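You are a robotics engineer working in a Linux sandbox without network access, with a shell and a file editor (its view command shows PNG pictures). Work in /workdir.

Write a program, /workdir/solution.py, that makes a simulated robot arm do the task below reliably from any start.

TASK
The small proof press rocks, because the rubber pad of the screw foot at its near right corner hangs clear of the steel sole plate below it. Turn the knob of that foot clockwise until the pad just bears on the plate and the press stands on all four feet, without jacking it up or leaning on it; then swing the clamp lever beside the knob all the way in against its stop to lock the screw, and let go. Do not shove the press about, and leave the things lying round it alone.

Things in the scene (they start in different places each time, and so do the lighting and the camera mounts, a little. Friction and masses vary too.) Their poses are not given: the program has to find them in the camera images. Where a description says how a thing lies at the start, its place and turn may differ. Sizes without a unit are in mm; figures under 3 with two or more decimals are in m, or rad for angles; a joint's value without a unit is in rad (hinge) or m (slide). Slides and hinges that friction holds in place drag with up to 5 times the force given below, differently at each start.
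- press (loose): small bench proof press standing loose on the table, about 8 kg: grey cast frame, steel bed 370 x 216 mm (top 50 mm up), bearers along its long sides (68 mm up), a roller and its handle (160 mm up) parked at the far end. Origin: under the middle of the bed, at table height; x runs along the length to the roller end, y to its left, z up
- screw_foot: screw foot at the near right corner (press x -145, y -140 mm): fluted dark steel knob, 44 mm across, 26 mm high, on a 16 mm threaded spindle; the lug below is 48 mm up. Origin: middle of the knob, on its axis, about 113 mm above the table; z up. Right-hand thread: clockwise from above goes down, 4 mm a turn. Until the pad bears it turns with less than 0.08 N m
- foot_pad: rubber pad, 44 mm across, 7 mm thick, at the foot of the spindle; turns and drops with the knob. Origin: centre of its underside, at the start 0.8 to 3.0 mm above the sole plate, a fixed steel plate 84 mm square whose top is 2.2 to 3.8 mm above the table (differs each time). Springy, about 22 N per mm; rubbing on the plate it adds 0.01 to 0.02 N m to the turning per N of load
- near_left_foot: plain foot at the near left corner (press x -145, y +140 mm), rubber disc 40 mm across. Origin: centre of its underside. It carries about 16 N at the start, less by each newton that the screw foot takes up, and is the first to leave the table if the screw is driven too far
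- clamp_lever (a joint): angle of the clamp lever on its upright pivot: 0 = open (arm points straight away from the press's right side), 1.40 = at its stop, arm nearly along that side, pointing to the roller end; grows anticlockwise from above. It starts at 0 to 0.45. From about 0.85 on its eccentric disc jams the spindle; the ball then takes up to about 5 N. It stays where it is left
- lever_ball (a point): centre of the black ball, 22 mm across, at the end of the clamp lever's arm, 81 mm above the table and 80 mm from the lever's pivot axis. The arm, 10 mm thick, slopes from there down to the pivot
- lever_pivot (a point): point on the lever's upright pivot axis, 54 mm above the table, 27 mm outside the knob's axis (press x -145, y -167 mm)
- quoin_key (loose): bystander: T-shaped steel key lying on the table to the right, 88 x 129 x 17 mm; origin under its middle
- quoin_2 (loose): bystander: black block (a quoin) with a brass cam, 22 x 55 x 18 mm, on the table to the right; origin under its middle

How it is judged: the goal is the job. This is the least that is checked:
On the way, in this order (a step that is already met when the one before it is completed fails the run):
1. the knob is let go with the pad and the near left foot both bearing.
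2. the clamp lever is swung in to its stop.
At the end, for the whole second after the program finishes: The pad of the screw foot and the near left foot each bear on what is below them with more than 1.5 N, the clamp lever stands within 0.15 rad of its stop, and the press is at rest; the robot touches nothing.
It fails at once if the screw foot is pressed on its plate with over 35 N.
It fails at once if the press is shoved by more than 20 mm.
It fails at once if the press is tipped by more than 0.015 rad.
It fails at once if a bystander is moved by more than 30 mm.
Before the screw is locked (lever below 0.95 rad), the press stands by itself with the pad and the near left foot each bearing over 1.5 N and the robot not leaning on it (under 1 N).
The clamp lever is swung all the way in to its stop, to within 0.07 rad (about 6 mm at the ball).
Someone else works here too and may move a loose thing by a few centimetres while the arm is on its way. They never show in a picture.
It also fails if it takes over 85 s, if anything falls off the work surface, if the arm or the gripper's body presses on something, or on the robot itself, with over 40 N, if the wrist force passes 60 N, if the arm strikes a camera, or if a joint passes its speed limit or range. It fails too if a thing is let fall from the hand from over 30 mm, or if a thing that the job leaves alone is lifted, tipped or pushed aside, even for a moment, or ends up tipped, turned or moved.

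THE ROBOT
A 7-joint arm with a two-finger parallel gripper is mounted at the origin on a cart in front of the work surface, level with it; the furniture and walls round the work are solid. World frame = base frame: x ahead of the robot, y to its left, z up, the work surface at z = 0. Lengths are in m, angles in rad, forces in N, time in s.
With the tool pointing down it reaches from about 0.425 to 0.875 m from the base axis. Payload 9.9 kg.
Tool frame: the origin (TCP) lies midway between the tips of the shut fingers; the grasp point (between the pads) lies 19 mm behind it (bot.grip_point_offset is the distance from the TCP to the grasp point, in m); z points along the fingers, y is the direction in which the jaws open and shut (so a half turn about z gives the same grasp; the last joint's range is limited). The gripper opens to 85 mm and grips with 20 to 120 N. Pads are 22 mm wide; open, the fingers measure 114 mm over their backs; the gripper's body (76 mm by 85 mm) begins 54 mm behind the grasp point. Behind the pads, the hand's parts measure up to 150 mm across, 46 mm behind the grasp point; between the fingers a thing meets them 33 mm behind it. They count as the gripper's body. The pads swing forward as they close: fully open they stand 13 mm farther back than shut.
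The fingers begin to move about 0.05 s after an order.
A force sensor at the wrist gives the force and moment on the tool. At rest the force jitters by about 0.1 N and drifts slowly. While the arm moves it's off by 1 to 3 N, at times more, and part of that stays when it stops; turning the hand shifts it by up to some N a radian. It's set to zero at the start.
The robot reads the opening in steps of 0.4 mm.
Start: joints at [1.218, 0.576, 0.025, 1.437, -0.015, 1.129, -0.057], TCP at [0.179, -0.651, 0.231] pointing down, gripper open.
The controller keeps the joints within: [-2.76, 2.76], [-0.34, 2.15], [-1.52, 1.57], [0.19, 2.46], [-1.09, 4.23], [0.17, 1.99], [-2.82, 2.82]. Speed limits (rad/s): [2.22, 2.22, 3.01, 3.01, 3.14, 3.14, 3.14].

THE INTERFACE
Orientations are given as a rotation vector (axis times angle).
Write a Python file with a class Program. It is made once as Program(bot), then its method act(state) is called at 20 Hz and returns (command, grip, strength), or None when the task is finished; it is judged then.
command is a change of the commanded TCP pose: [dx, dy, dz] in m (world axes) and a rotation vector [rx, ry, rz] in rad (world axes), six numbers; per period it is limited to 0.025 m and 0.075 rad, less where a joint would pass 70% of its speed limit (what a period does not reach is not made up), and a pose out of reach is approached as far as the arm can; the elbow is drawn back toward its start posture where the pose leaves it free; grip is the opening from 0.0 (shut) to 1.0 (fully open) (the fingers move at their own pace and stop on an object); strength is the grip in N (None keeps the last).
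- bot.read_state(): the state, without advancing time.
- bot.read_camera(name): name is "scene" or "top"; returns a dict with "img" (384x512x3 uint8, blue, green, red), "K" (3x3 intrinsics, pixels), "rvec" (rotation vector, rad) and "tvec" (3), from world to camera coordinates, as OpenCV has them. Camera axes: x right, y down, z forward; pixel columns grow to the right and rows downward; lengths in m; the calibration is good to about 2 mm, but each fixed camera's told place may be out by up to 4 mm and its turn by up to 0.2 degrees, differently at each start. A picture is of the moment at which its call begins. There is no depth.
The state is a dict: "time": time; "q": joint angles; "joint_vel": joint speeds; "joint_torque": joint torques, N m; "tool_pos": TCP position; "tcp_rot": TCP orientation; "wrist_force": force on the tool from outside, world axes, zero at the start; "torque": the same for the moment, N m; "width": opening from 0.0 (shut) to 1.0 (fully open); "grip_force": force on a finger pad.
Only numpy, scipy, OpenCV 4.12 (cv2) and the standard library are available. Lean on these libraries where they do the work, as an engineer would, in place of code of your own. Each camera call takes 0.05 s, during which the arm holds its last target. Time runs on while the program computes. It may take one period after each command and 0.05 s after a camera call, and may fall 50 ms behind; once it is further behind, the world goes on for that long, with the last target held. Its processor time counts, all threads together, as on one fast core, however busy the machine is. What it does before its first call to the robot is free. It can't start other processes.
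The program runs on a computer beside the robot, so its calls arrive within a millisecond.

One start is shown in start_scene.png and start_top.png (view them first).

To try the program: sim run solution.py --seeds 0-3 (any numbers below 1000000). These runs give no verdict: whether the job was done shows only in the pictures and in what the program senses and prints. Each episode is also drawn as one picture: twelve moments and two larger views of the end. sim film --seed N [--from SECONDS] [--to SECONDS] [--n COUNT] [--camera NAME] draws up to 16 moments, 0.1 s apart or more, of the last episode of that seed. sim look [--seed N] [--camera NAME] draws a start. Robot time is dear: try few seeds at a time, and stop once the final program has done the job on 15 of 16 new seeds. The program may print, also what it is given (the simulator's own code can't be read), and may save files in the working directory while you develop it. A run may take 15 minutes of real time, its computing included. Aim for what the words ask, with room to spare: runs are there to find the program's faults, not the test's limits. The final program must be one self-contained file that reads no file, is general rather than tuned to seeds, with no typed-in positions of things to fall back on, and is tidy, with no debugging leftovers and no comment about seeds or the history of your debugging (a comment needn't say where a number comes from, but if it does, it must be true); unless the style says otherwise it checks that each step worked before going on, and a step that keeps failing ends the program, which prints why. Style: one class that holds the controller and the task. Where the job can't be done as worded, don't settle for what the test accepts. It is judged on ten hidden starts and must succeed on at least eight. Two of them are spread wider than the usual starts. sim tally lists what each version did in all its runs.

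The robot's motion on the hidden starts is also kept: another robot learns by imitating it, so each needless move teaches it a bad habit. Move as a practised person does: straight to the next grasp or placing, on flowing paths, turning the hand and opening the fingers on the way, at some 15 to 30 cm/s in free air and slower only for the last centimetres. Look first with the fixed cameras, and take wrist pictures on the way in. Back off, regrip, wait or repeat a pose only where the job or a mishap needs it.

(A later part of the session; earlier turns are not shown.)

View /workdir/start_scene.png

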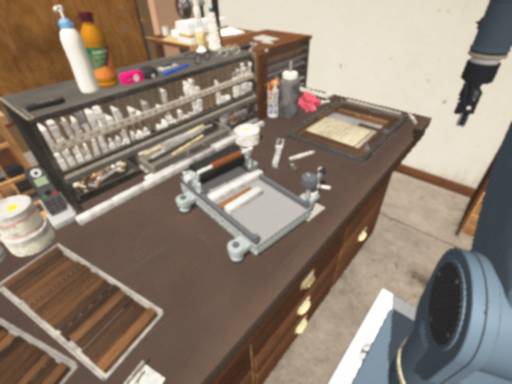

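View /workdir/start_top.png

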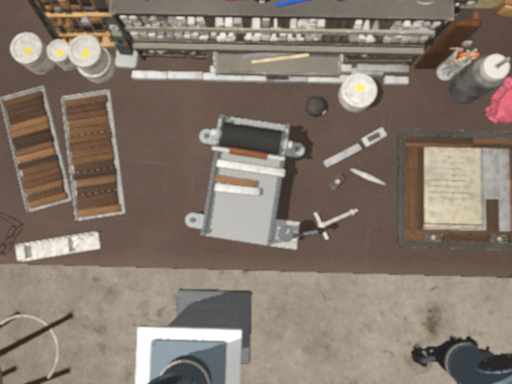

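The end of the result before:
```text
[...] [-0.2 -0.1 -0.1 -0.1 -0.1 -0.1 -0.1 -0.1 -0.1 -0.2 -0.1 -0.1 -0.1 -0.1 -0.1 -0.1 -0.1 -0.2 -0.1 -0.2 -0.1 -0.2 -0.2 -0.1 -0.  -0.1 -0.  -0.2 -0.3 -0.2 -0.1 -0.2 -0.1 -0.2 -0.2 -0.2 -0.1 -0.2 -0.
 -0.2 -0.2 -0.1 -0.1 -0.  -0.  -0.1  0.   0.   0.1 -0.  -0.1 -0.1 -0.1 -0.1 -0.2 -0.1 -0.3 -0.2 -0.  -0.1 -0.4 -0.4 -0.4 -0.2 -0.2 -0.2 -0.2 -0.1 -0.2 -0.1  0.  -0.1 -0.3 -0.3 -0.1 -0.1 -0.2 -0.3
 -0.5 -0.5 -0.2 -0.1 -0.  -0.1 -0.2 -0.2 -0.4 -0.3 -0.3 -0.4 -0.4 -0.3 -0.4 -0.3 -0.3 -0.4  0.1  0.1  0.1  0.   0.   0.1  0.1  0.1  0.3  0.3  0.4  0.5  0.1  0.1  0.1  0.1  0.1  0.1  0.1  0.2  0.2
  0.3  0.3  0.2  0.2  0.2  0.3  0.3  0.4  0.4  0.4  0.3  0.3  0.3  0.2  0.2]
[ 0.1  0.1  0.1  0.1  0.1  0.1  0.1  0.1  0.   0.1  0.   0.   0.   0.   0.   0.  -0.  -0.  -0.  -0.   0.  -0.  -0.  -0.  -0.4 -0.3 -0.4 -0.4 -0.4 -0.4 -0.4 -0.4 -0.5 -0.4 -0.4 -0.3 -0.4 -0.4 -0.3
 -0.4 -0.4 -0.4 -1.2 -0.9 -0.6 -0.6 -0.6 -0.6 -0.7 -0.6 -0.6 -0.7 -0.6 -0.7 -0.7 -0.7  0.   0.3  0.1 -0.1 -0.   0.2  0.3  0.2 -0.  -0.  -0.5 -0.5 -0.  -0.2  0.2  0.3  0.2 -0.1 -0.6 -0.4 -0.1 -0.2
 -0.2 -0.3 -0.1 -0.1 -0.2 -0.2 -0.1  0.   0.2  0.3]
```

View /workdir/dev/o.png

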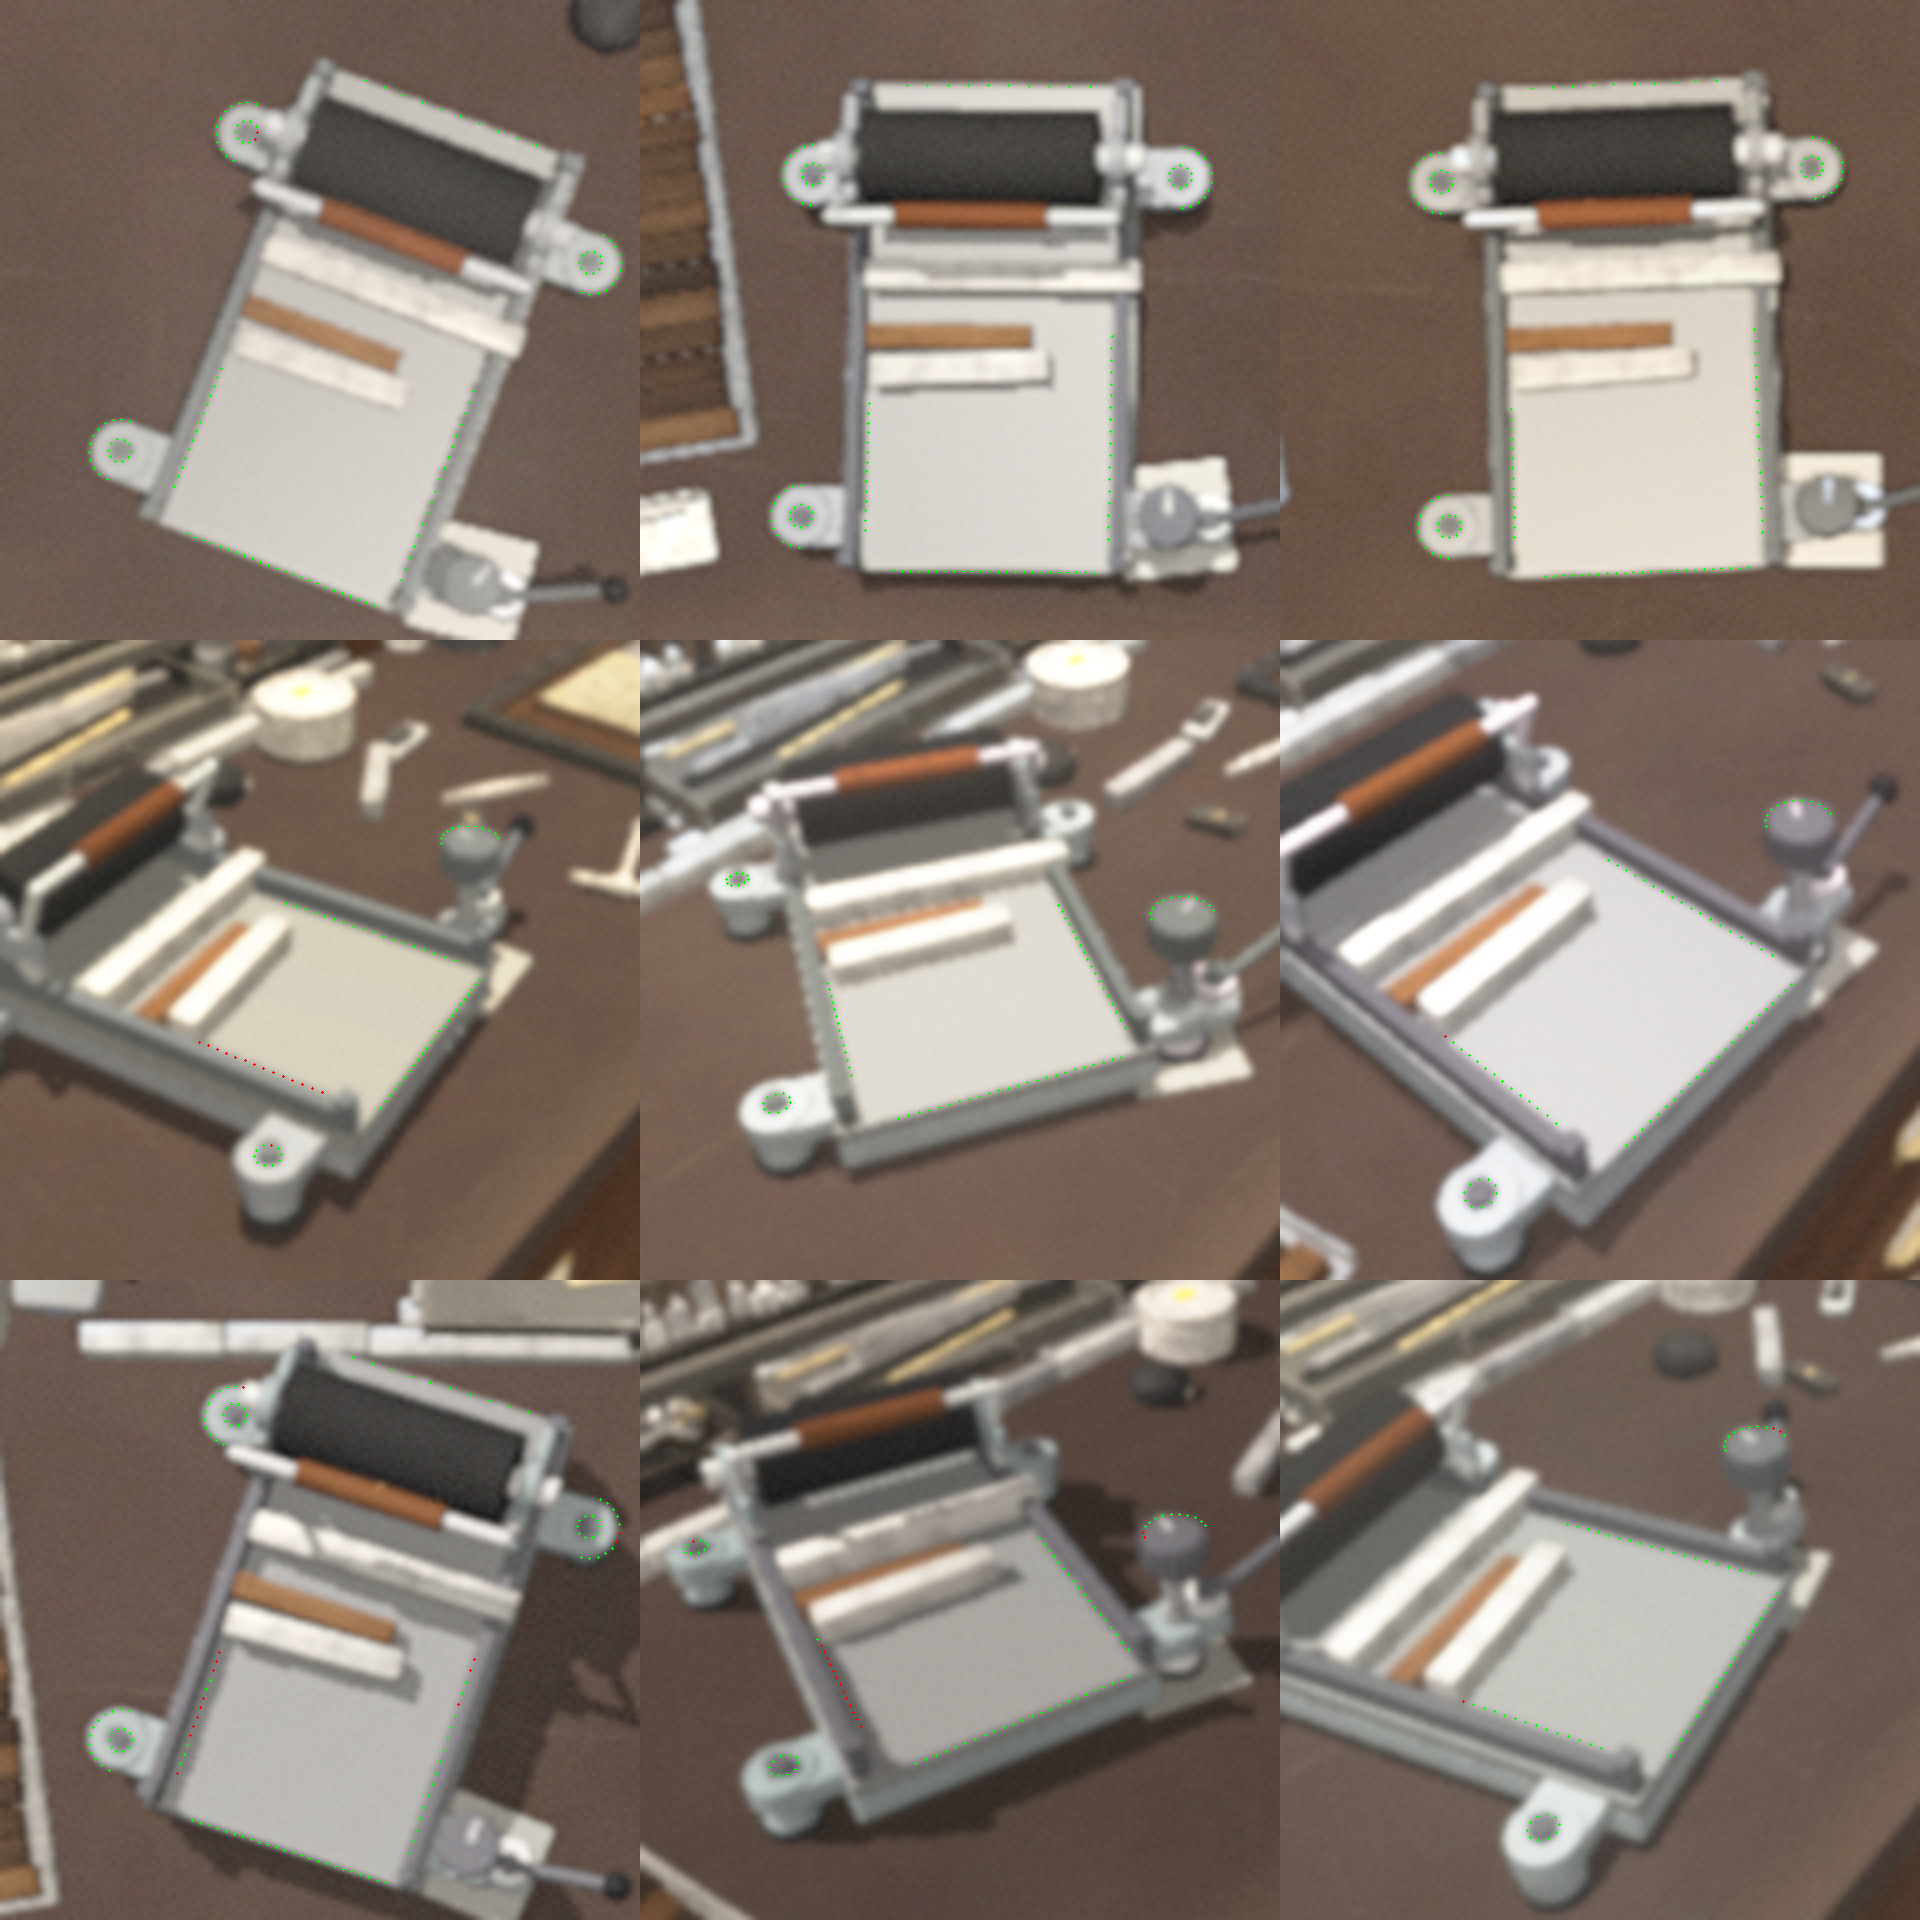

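```bash
cd /workdir/dev; cat > e1_body.py <<'E'
import pickle
from scipy.spatial.transform import Rotation as Rot
class Program:
    def __init__(s,bot):
        s.bot=bot; s.T=make_templates(); s.log=[]; s.g=s.run(); s.ph=''; s.grip=1.
    def act(s,st):
        s.st=st
        try: d=next(s.g)
        except StopIteration:
            pickle.dump(s.log,open('/workdir/dev/log.pkl','wb')); return None
        s.log.append(dict(st,ph=s.ph,cmd=s.c.copy()))
        return d,s.grip,20.
    def go(s,c):
        d=c-s.c; s.c=np.array(c); return [*d[:3],0,0,d[3]]
    def move(s,c,T):
        a=s.c.copy(); n=int(T*20)
        for i in range(1,n+1):
            u=i/n; yield s.go(a+(c-a)*u*u*(3-2*u))
    def wait(s,T):
        for i in range(int(T*20)): yield s.go(s.c)
    def run(s):
        top,sc=s.bot.read_camera('top'),s.bot.read_camera('scene')
        p=fit(top,search(top,s.T)[1:])[0]; p2=fit(sc,p)[0]
        k=(to_world(p,KNOB)+to_world(p2,KNOB))/2; print(k,to_world(p,KNOB))
        R=Rot.from_rotvec(s.st['tcp_rot']).as_matrix(); y0=np.arctan2(R[1,0],R[0,0])
        s.c=np.array([*s.st['tool_pos'],y0])
        s.ph='w0'; yield from s.wait(.5)
        s.ph='go'; yield from s.move(np.array([k[0],k[1],.17,y0+1]),3)
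        s.ph='w1'; yield from s.wait(1)
        q=s.st['q'][6]; s.ph='t'; yield from s.move(s.c+[0,0,0,.3],.6); yield from s.wait(.5)
        sg=np.sign(s.st['q'][6]-q); print(sg,s.st['q'])
        s.ph='r1'; yield from s.move(s.c+[0,0,0,-2.7-sg*s.st['q'][6]],3); yield from s.wait(1)
        s.ph='r2'; yield from s.move(s.c+[0,0,0,5.4],6); yield from s.wait(1)
        s.grip=.8
        s.ph='down'; yield from s.move(np.array([k[0],k[1],.097,s.c[3]]),1); yield from s.wait(.5)
        F0=s.st['wrist_force'].copy(); s.ph='close'
        for i in range(70):
            s.grip=max(s.grip-.006,0); F=s.st['wrist_force']-F0
            yield s.go(s.c+[*(np.clip(F*.00003,-.0005,.0005)),0])
        s.grip=0; s.ph='held'; yield from s.wait(1)
        for ax in range(3):
          s.ph='st%d'%ax
          for sgn in (1,-1):
            yield s.go(s.c+np.eye(4)[ax]*.0003*sgn); yield from s.wait(.5)
        s.ph='turn'
        for i in range(215):
            F=s.st['wrist_force']-F0
            if np.linalg.norm(F)>25: break
            yield s.go(s.c+[*(F[:2]*.00003),-.025*.004/2/np.pi,-.025])
        s.ph='end'; yield from s.wait(1)
        s.grip=.8; s.ph='open'; yield from s.wait(1.5)
E
cat vis.py e1_body.py > e1.py; cd ..; sim run dev/e1.py --seeds 0; cd dev; python3 -c "import matplotlib; print('mpl')"
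```

```text
seed 0: ran (40.62 s, 0.07 s of it while the program computed)
  peaks (forces smoothed over 0.04 s; joint_speed as a share of its limit): {'wrist_N': 10.51, 'joint_speed': 0.38}
  printed:
    [ 0.53444326 -0.16467796  0.113     ] [ 0.53796136 -0.1642953   0.113     ]
    1.0 [ 0.31618316  0.46842846 -0.14801185  1.82401711  0.08837015  0.85550452
      0.12376727]
seed 0 drawn, picture: /workdir/pics/film_13_0.png
1 run
Traceback (most recent call last):
  File "<string>", line 1, in <module>
    import matplotlib; print('mpl')
    ^^^^^^^^^^^^^^^^^
ModuleNotFoundError: No module named 'matplotlib'
```

```bash
cd /workdir/dev; cat > pl.py <<'E'
import cv2,numpy as np
def plot(t,panels,fn,marks=(),W=1800,H=210):
    im=np.full((H*len(panels),W,3),255,'u1'); t=np.asarray(t)
    X=lambda v:(70+(v-t.min())/(np.ptp(t))*(W-80))
    for i,(n,y) in enumerate(panels):
        y=np.asarray(y,float).reshape(len(t),-1); lo,hi=np.nanmin(y),np.nanmax(y)+1e-9
        Y=lambda v:i*H+H-12-(v-lo)/(hi-lo)*(H-24)
        for v in np.linspace(lo,hi,5):
            cv2.line(im,(70,int(Y(v))),(W,int(Y(v))),(225,)*3); cv2.putText(im,'%.3g'%v,(2,int(Y(v))+4),0,.42,(0,0,0))
        for m,l in marks: cv2.line(im,(int(X(m)),i*H),(int(X(m)),i*H+H),(200,)*3); i==0 and cv2.putText(im,l,(int(X(m)),30),0,.4,(0,0,0))
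        for j in range(y.shape[1]): cv2.polylines(im,[np.c_[X(t),Y(y[:,j])].astype('i4')],False,[(0,0,220),(0,150,0),(220,0,0),(0,0,0)][j%4],1,cv2.LINE_AA)
        cv2.putText(im,n,(80,i*H+14),0,.5,(150,0,150)); cv2.line(im,(0,i*H),(W,i*H),(0,0,0))
    cv2.imwrite(fn,im)
E
cat > p1.py <<'E'
import pickle,sys;from pl import *
from scipy.spatial.transform import Rotation as Rot
L=pickle.load(open('log.pkl','rb')); g=lambda k:np.array([l[k] for l in L])
t=g('time');ph=g('ph');M=[(t[i],ph[i]) for i in range(len(t)) if i==0 or ph[i]!=ph[i-1]]
R=Rot.from_rotvec(g('tcp_rot')).as_matrix()
c=g('cmd');e=(g('tool_pos')-np.roll(c,1,0)[:,:3])*1e3;e[0]=0
yaw=np.unwrap(np.arctan2(R[:,1,0],R[:,0,0]))
plot(t,[('F',g('wrist_force')),('Mxy',g('torque')[:,:2]),('Mz,-tau7',np.c_[g('torque')[:,2],-g('joint_torque')[:,6]]),('err mm',e.clip(-3,3)),('yawerr,tilt',np.c_[(yaw-np.roll(c[:,3],1)).clip(-.01,.01),R[:,:2,2]]),('q7',g('q')[:,6]),('width',g('width')*85),('gf',g('grip_force')),('cmd',(c[:,:2]-c[-1,:2]).clip(-.006,.006)*1e3)],'o.png',M)
print(e[30:50].round(2),np.diff(c,axis=0)[30:50].round(4))
E
python3 p1.py
```

View /workdir/dev/o.png

View /workdir/pics/film_13_0.png

```text
[[1.09 1.38 0.85]
 [1.1  1.44 0.85]
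 [1.09 1.5  0.86]
 [1.08 1.54 0.87]
 [1.08 1.6  0.88]
 [1.06 1.65 0.88]
 [1.07 1.7  0.89]
 [1.05 1.74 0.89]
 [1.02 1.79 0.89]
 [1.03 1.83 0.9 ]
 [1.01 1.87 0.91]
 [0.98 1.91 0.91]
 [0.97 1.94 0.92]
 [0.95 1.96 0.92]
 [0.94 2.   0.92]
 [0.91 2.02 0.92]
 [0.9  2.05 0.91]
 [0.87 2.07 0.92]
 [0.86 2.1  0.91]
 [0.84 2.12 0.91]] [[ 0.0082  0.0112 -0.0014  0.023 ]
 [ 0.0083  0.0114 -0.0014  0.0234]
 [ 0.0085  0.0116 -0.0014  0.0238]
 [ 0.0086  0.0117 -0.0015  0.0242]
 [ 0.0087  0.0119 -0.0015  0.0244]
 [ 0.0088  0.012  -0.0015  0.0247]
 [ 0.0088  0.0121 -0.0015  0.0248]
 [ 0.0089  0.0121 -0.0015  0.0249]
 [ 0.0089  0.0121 -0.0015  0.025 ]
 [ 0.0089  0.0121 -0.0015  0.025 ]
 [ 0.0089  0.0121 -0.0015  0.0249]
 [ 0.0088  0.0121 -0.0015  0.0248]
 [ 0.0088  0.012  -0.0015  0.0247]
 [ 0.0087  0.0119 -0.0015  0.0244]
 [ 0.0086  0.0117 -0.0015  0.0242]
 [ 0.0085  0.0116 -0.0014  0.0238]
 [ 0.0083  0.0114 -0.0014  0.0234]
 [ 0.0082  0.0112 -0.0014  0.023 ]
 [ 0.008   0.0109 -0.0014  0.0225]
 [ 0.0078  0.0107 -0.0013  0.0219]]
```

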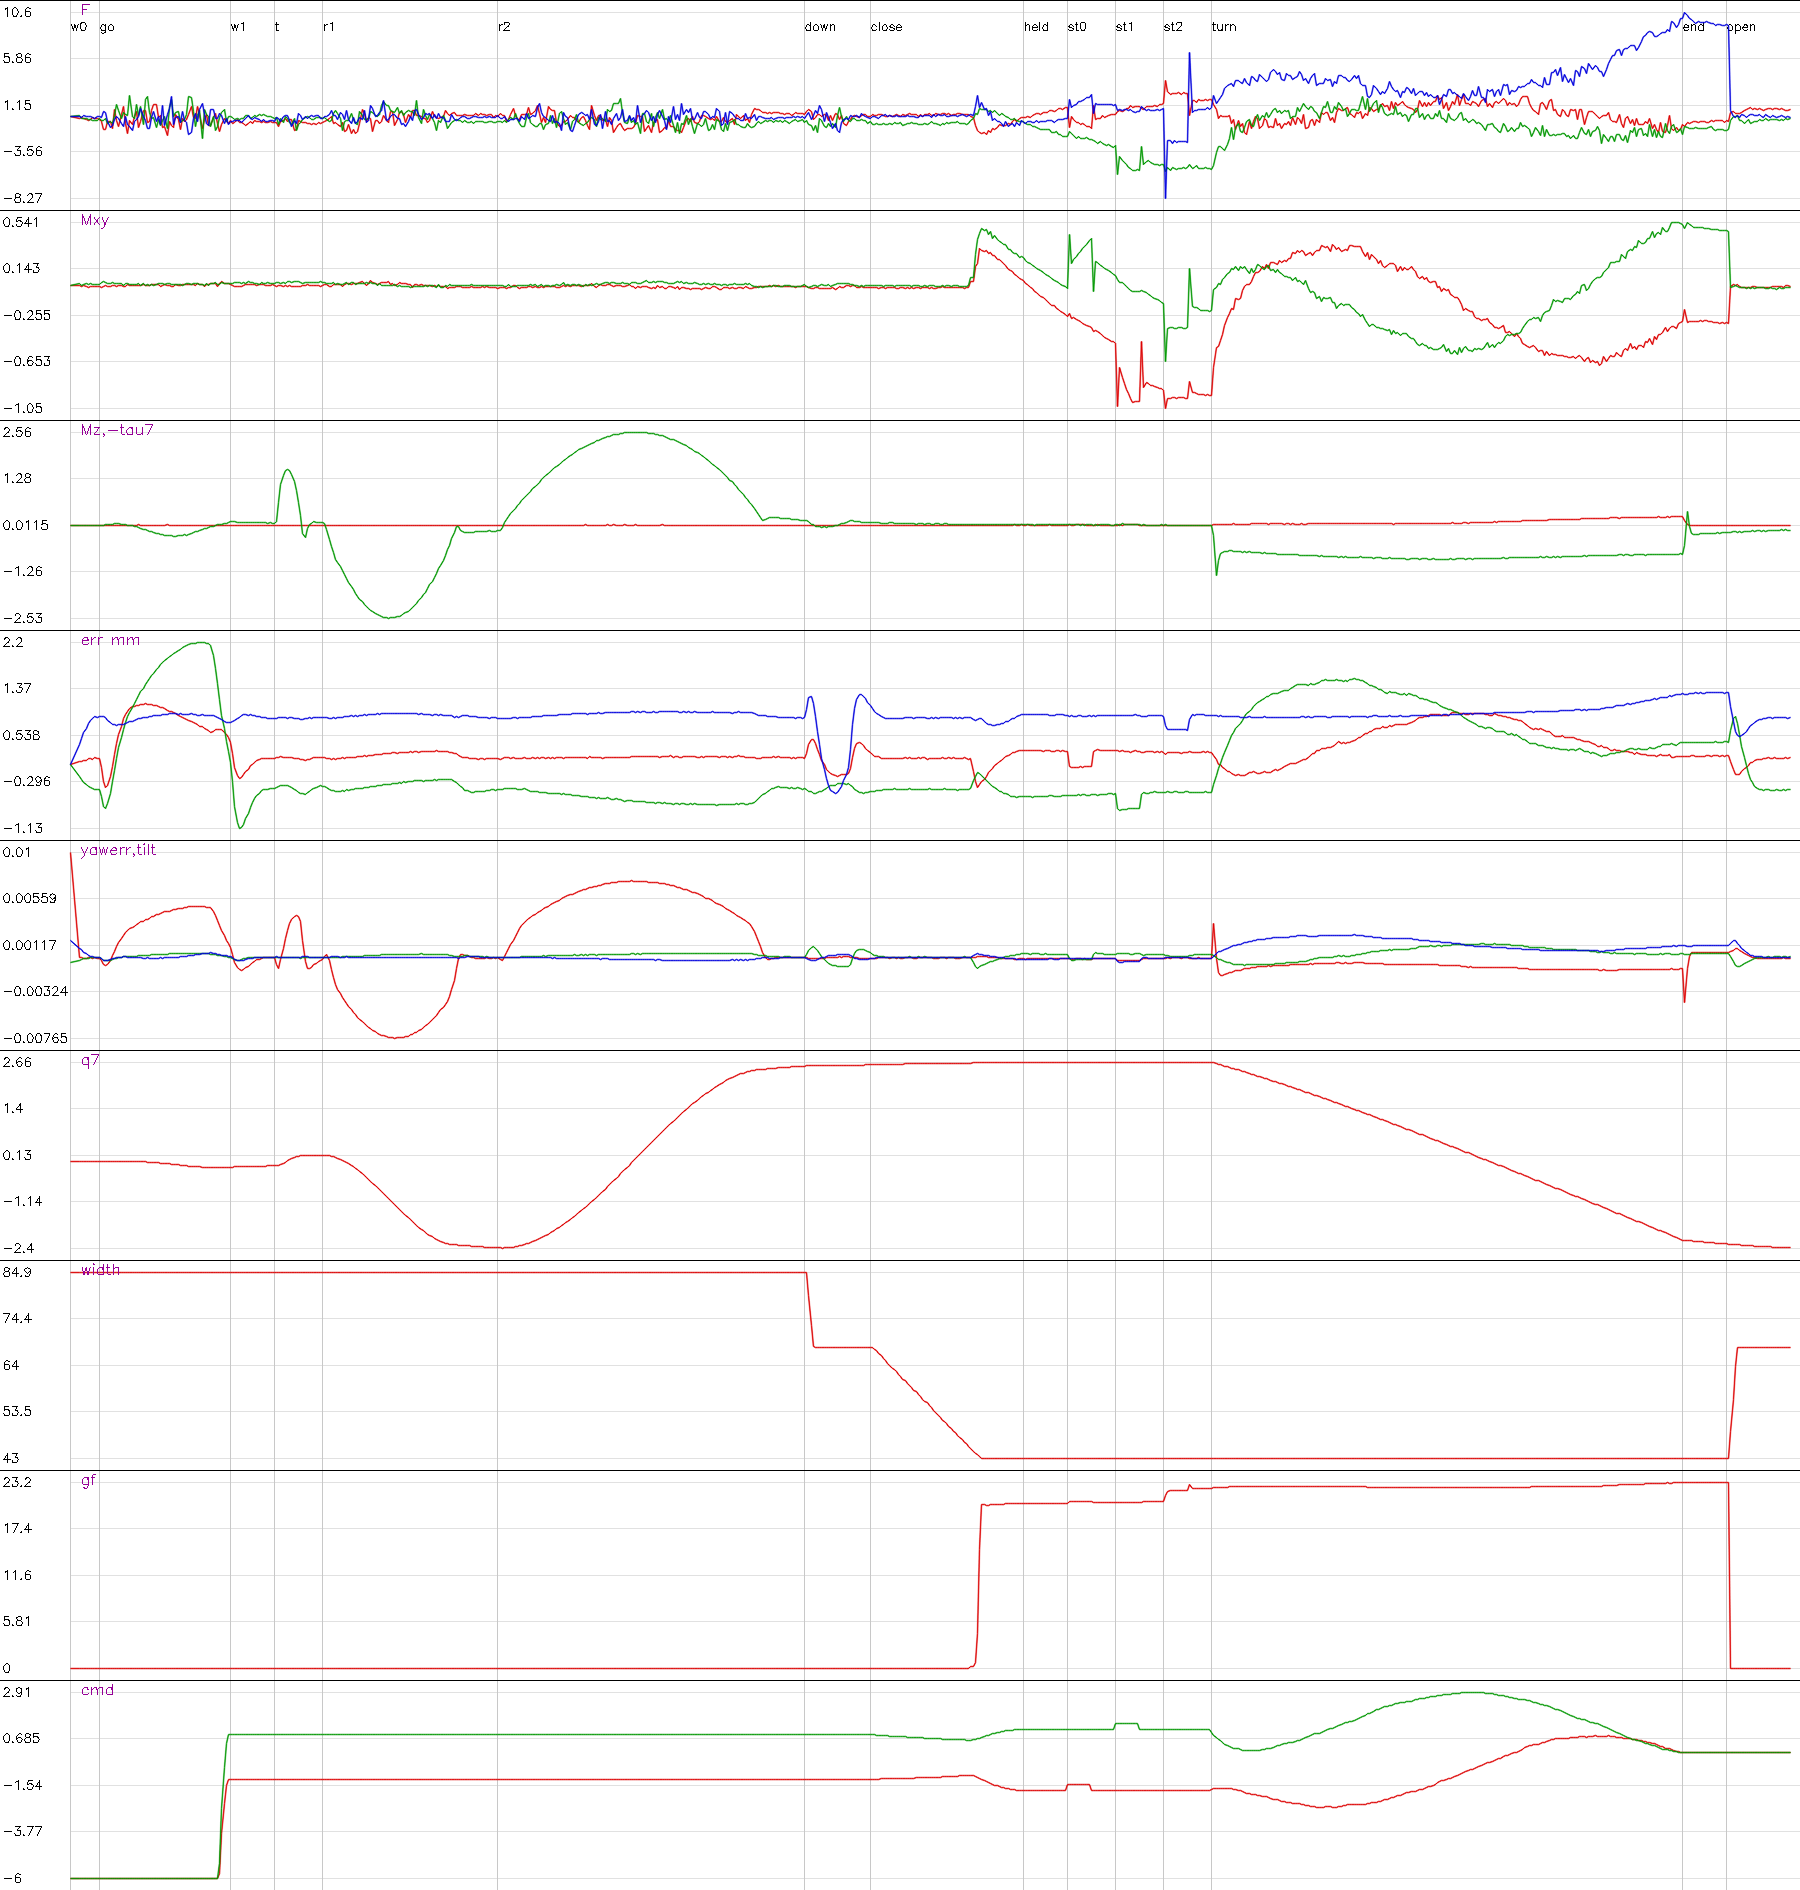

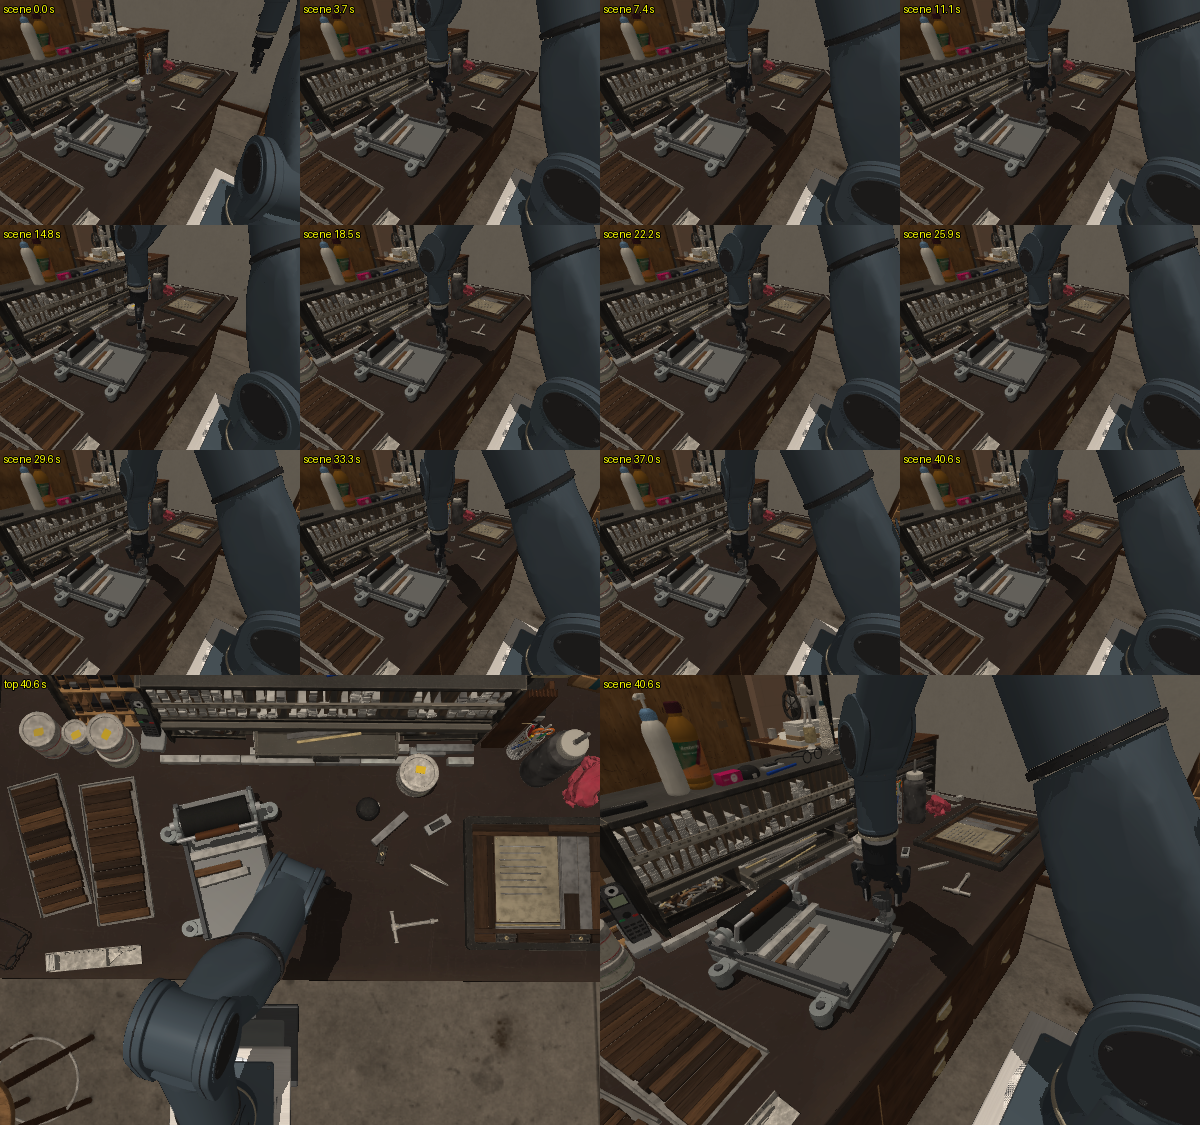

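```bash
cd /workdir/dev; cat > p2.py <<'E'
exec(open('p1.py').read().split('plot(t')[0])
F=g('wrist_force');T=g('torque');P=g('tool_pos')
for p in('w0','w1','r1','r2','down'):
    m=ph==p;print(p,F[m].mean(0).round(2),F[m].std(0).round(2),T[m].mean(0).round(4),T[m].std(0).round(4))
m=np.isin(ph,['st0','st1','held']);print(np.polyfit(F[m,1],T[m,0],1),np.polyfit(F[m,0],T[m,1],1))
m=ph=='r2';plot(t[m],[('Mz',T[m,2]),('Mxy',T[m,:2]),('F',F[m])],'a.png')
m=np.isin(ph,['turn','end','open']);a=-(yaw-yaw[m][0])
Tt=np.einsum('nji,nj->ni',R,T);Ft=np.einsum('nji,nj->ni',R,F)
plot(t[m],[('Mz',T[m,2]),('Mxy tool',Tt[m,:2]),('F tool',Ft[m]),('a',a[m]),('pos',(P[m]-P[m][0]+a[m,None]*[0,0,.004/6.283])[:,:2]*1e3),('z',(P[m,2]-P[m][0,2]+a[m]*.004/6.283)*1e3)],'b.png')
cv2.imwrite('o.png',np.vstack([cv2.imread('a.png'),cv2.imread('b.png')]))
print(g('q')[::40].round(2))
E
python3 p2.py
```

View /workdir/dev/o.png

```text
w0 [-0.23 -0.25 -0.04] [0.12 0.17 0.09] [-0.0081  0.0067  0.0013] [0.0039 0.0047 0.0035]
w1 [-0.6  -0.07 -0.38] [0.13 0.14 0.16] [0.0003 0.0182 0.0042] [0.0068 0.0047 0.0031]
r1 [-0.22 -0.12 -0.05] [0.57 0.61 0.43] [ 0.0004  0.0017 -0.0037] [0.0156 0.0118 0.0044]
r2 [-0.27 -0.51 -0.11] [0.64 0.59 0.5 ] [-0.0147  0.0063  0.0011] [0.0099 0.013  0.0056]
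down [-0.02 -0.56 -0.15] [0.36 0.49 0.59] [-0.0191  0.0003 -0.0045] [0.0087 0.0088 0.0034]
[0.21138436 0.15362444] [-0.21394066  0.1545883 ]
[[ 1.22  0.58  0.02  1.44 -0.02  1.13 -0.06]
 [ 0.85  0.41 -0.12  1.83  0.06  0.9  -0.1 ]
 [ 0.32  0.47 -0.16  1.82  0.09  0.86 -0.18]
 [ 0.28  0.47 -0.09  1.83  0.05  0.85  0.02]
 [-0.09  0.51  0.47  1.84 -0.29  0.86 -2.02]
 [ 0.03  0.48  0.27  1.83 -0.17  0.85 -2.37]
 [ 0.39  0.47 -0.25  1.82  0.15  0.86 -0.85]
 [ 0.63  0.52 -0.63  1.81  0.38  0.93  1.47]
 [ 0.54  0.5  -0.48  1.82  0.29  0.9   2.5 ]
 [ 0.39  0.57 -0.26  1.9   0.21  0.7   2.58]
 [ 0.35  0.56 -0.2   1.9   0.16  0.69  2.63]
 [ 0.33  0.56 -0.17  1.9   0.14  0.69  2.65]
 [ 0.32  0.56 -0.16  1.9   0.13  0.69  2.66]
 [ 0.31  0.56 -0.14  1.9   0.12  0.69  2.62]
 [ 0.12  0.57  0.14  1.91 -0.13  0.67  1.86]
 [ 0.02  0.58  0.3   1.91 -0.26  0.68  1.  ]
 [-0.03  0.6   0.38  1.91 -0.33  0.69  0.07]
 [-0.06  0.61  0.42  1.91 -0.37  0.7  -0.89]
 [-0.07  0.61  0.45  1.91 -0.4   0.7  -1.87]
 [ 0.02  0.59  0.3   1.91 -0.26  0.68 -2.32]]
```

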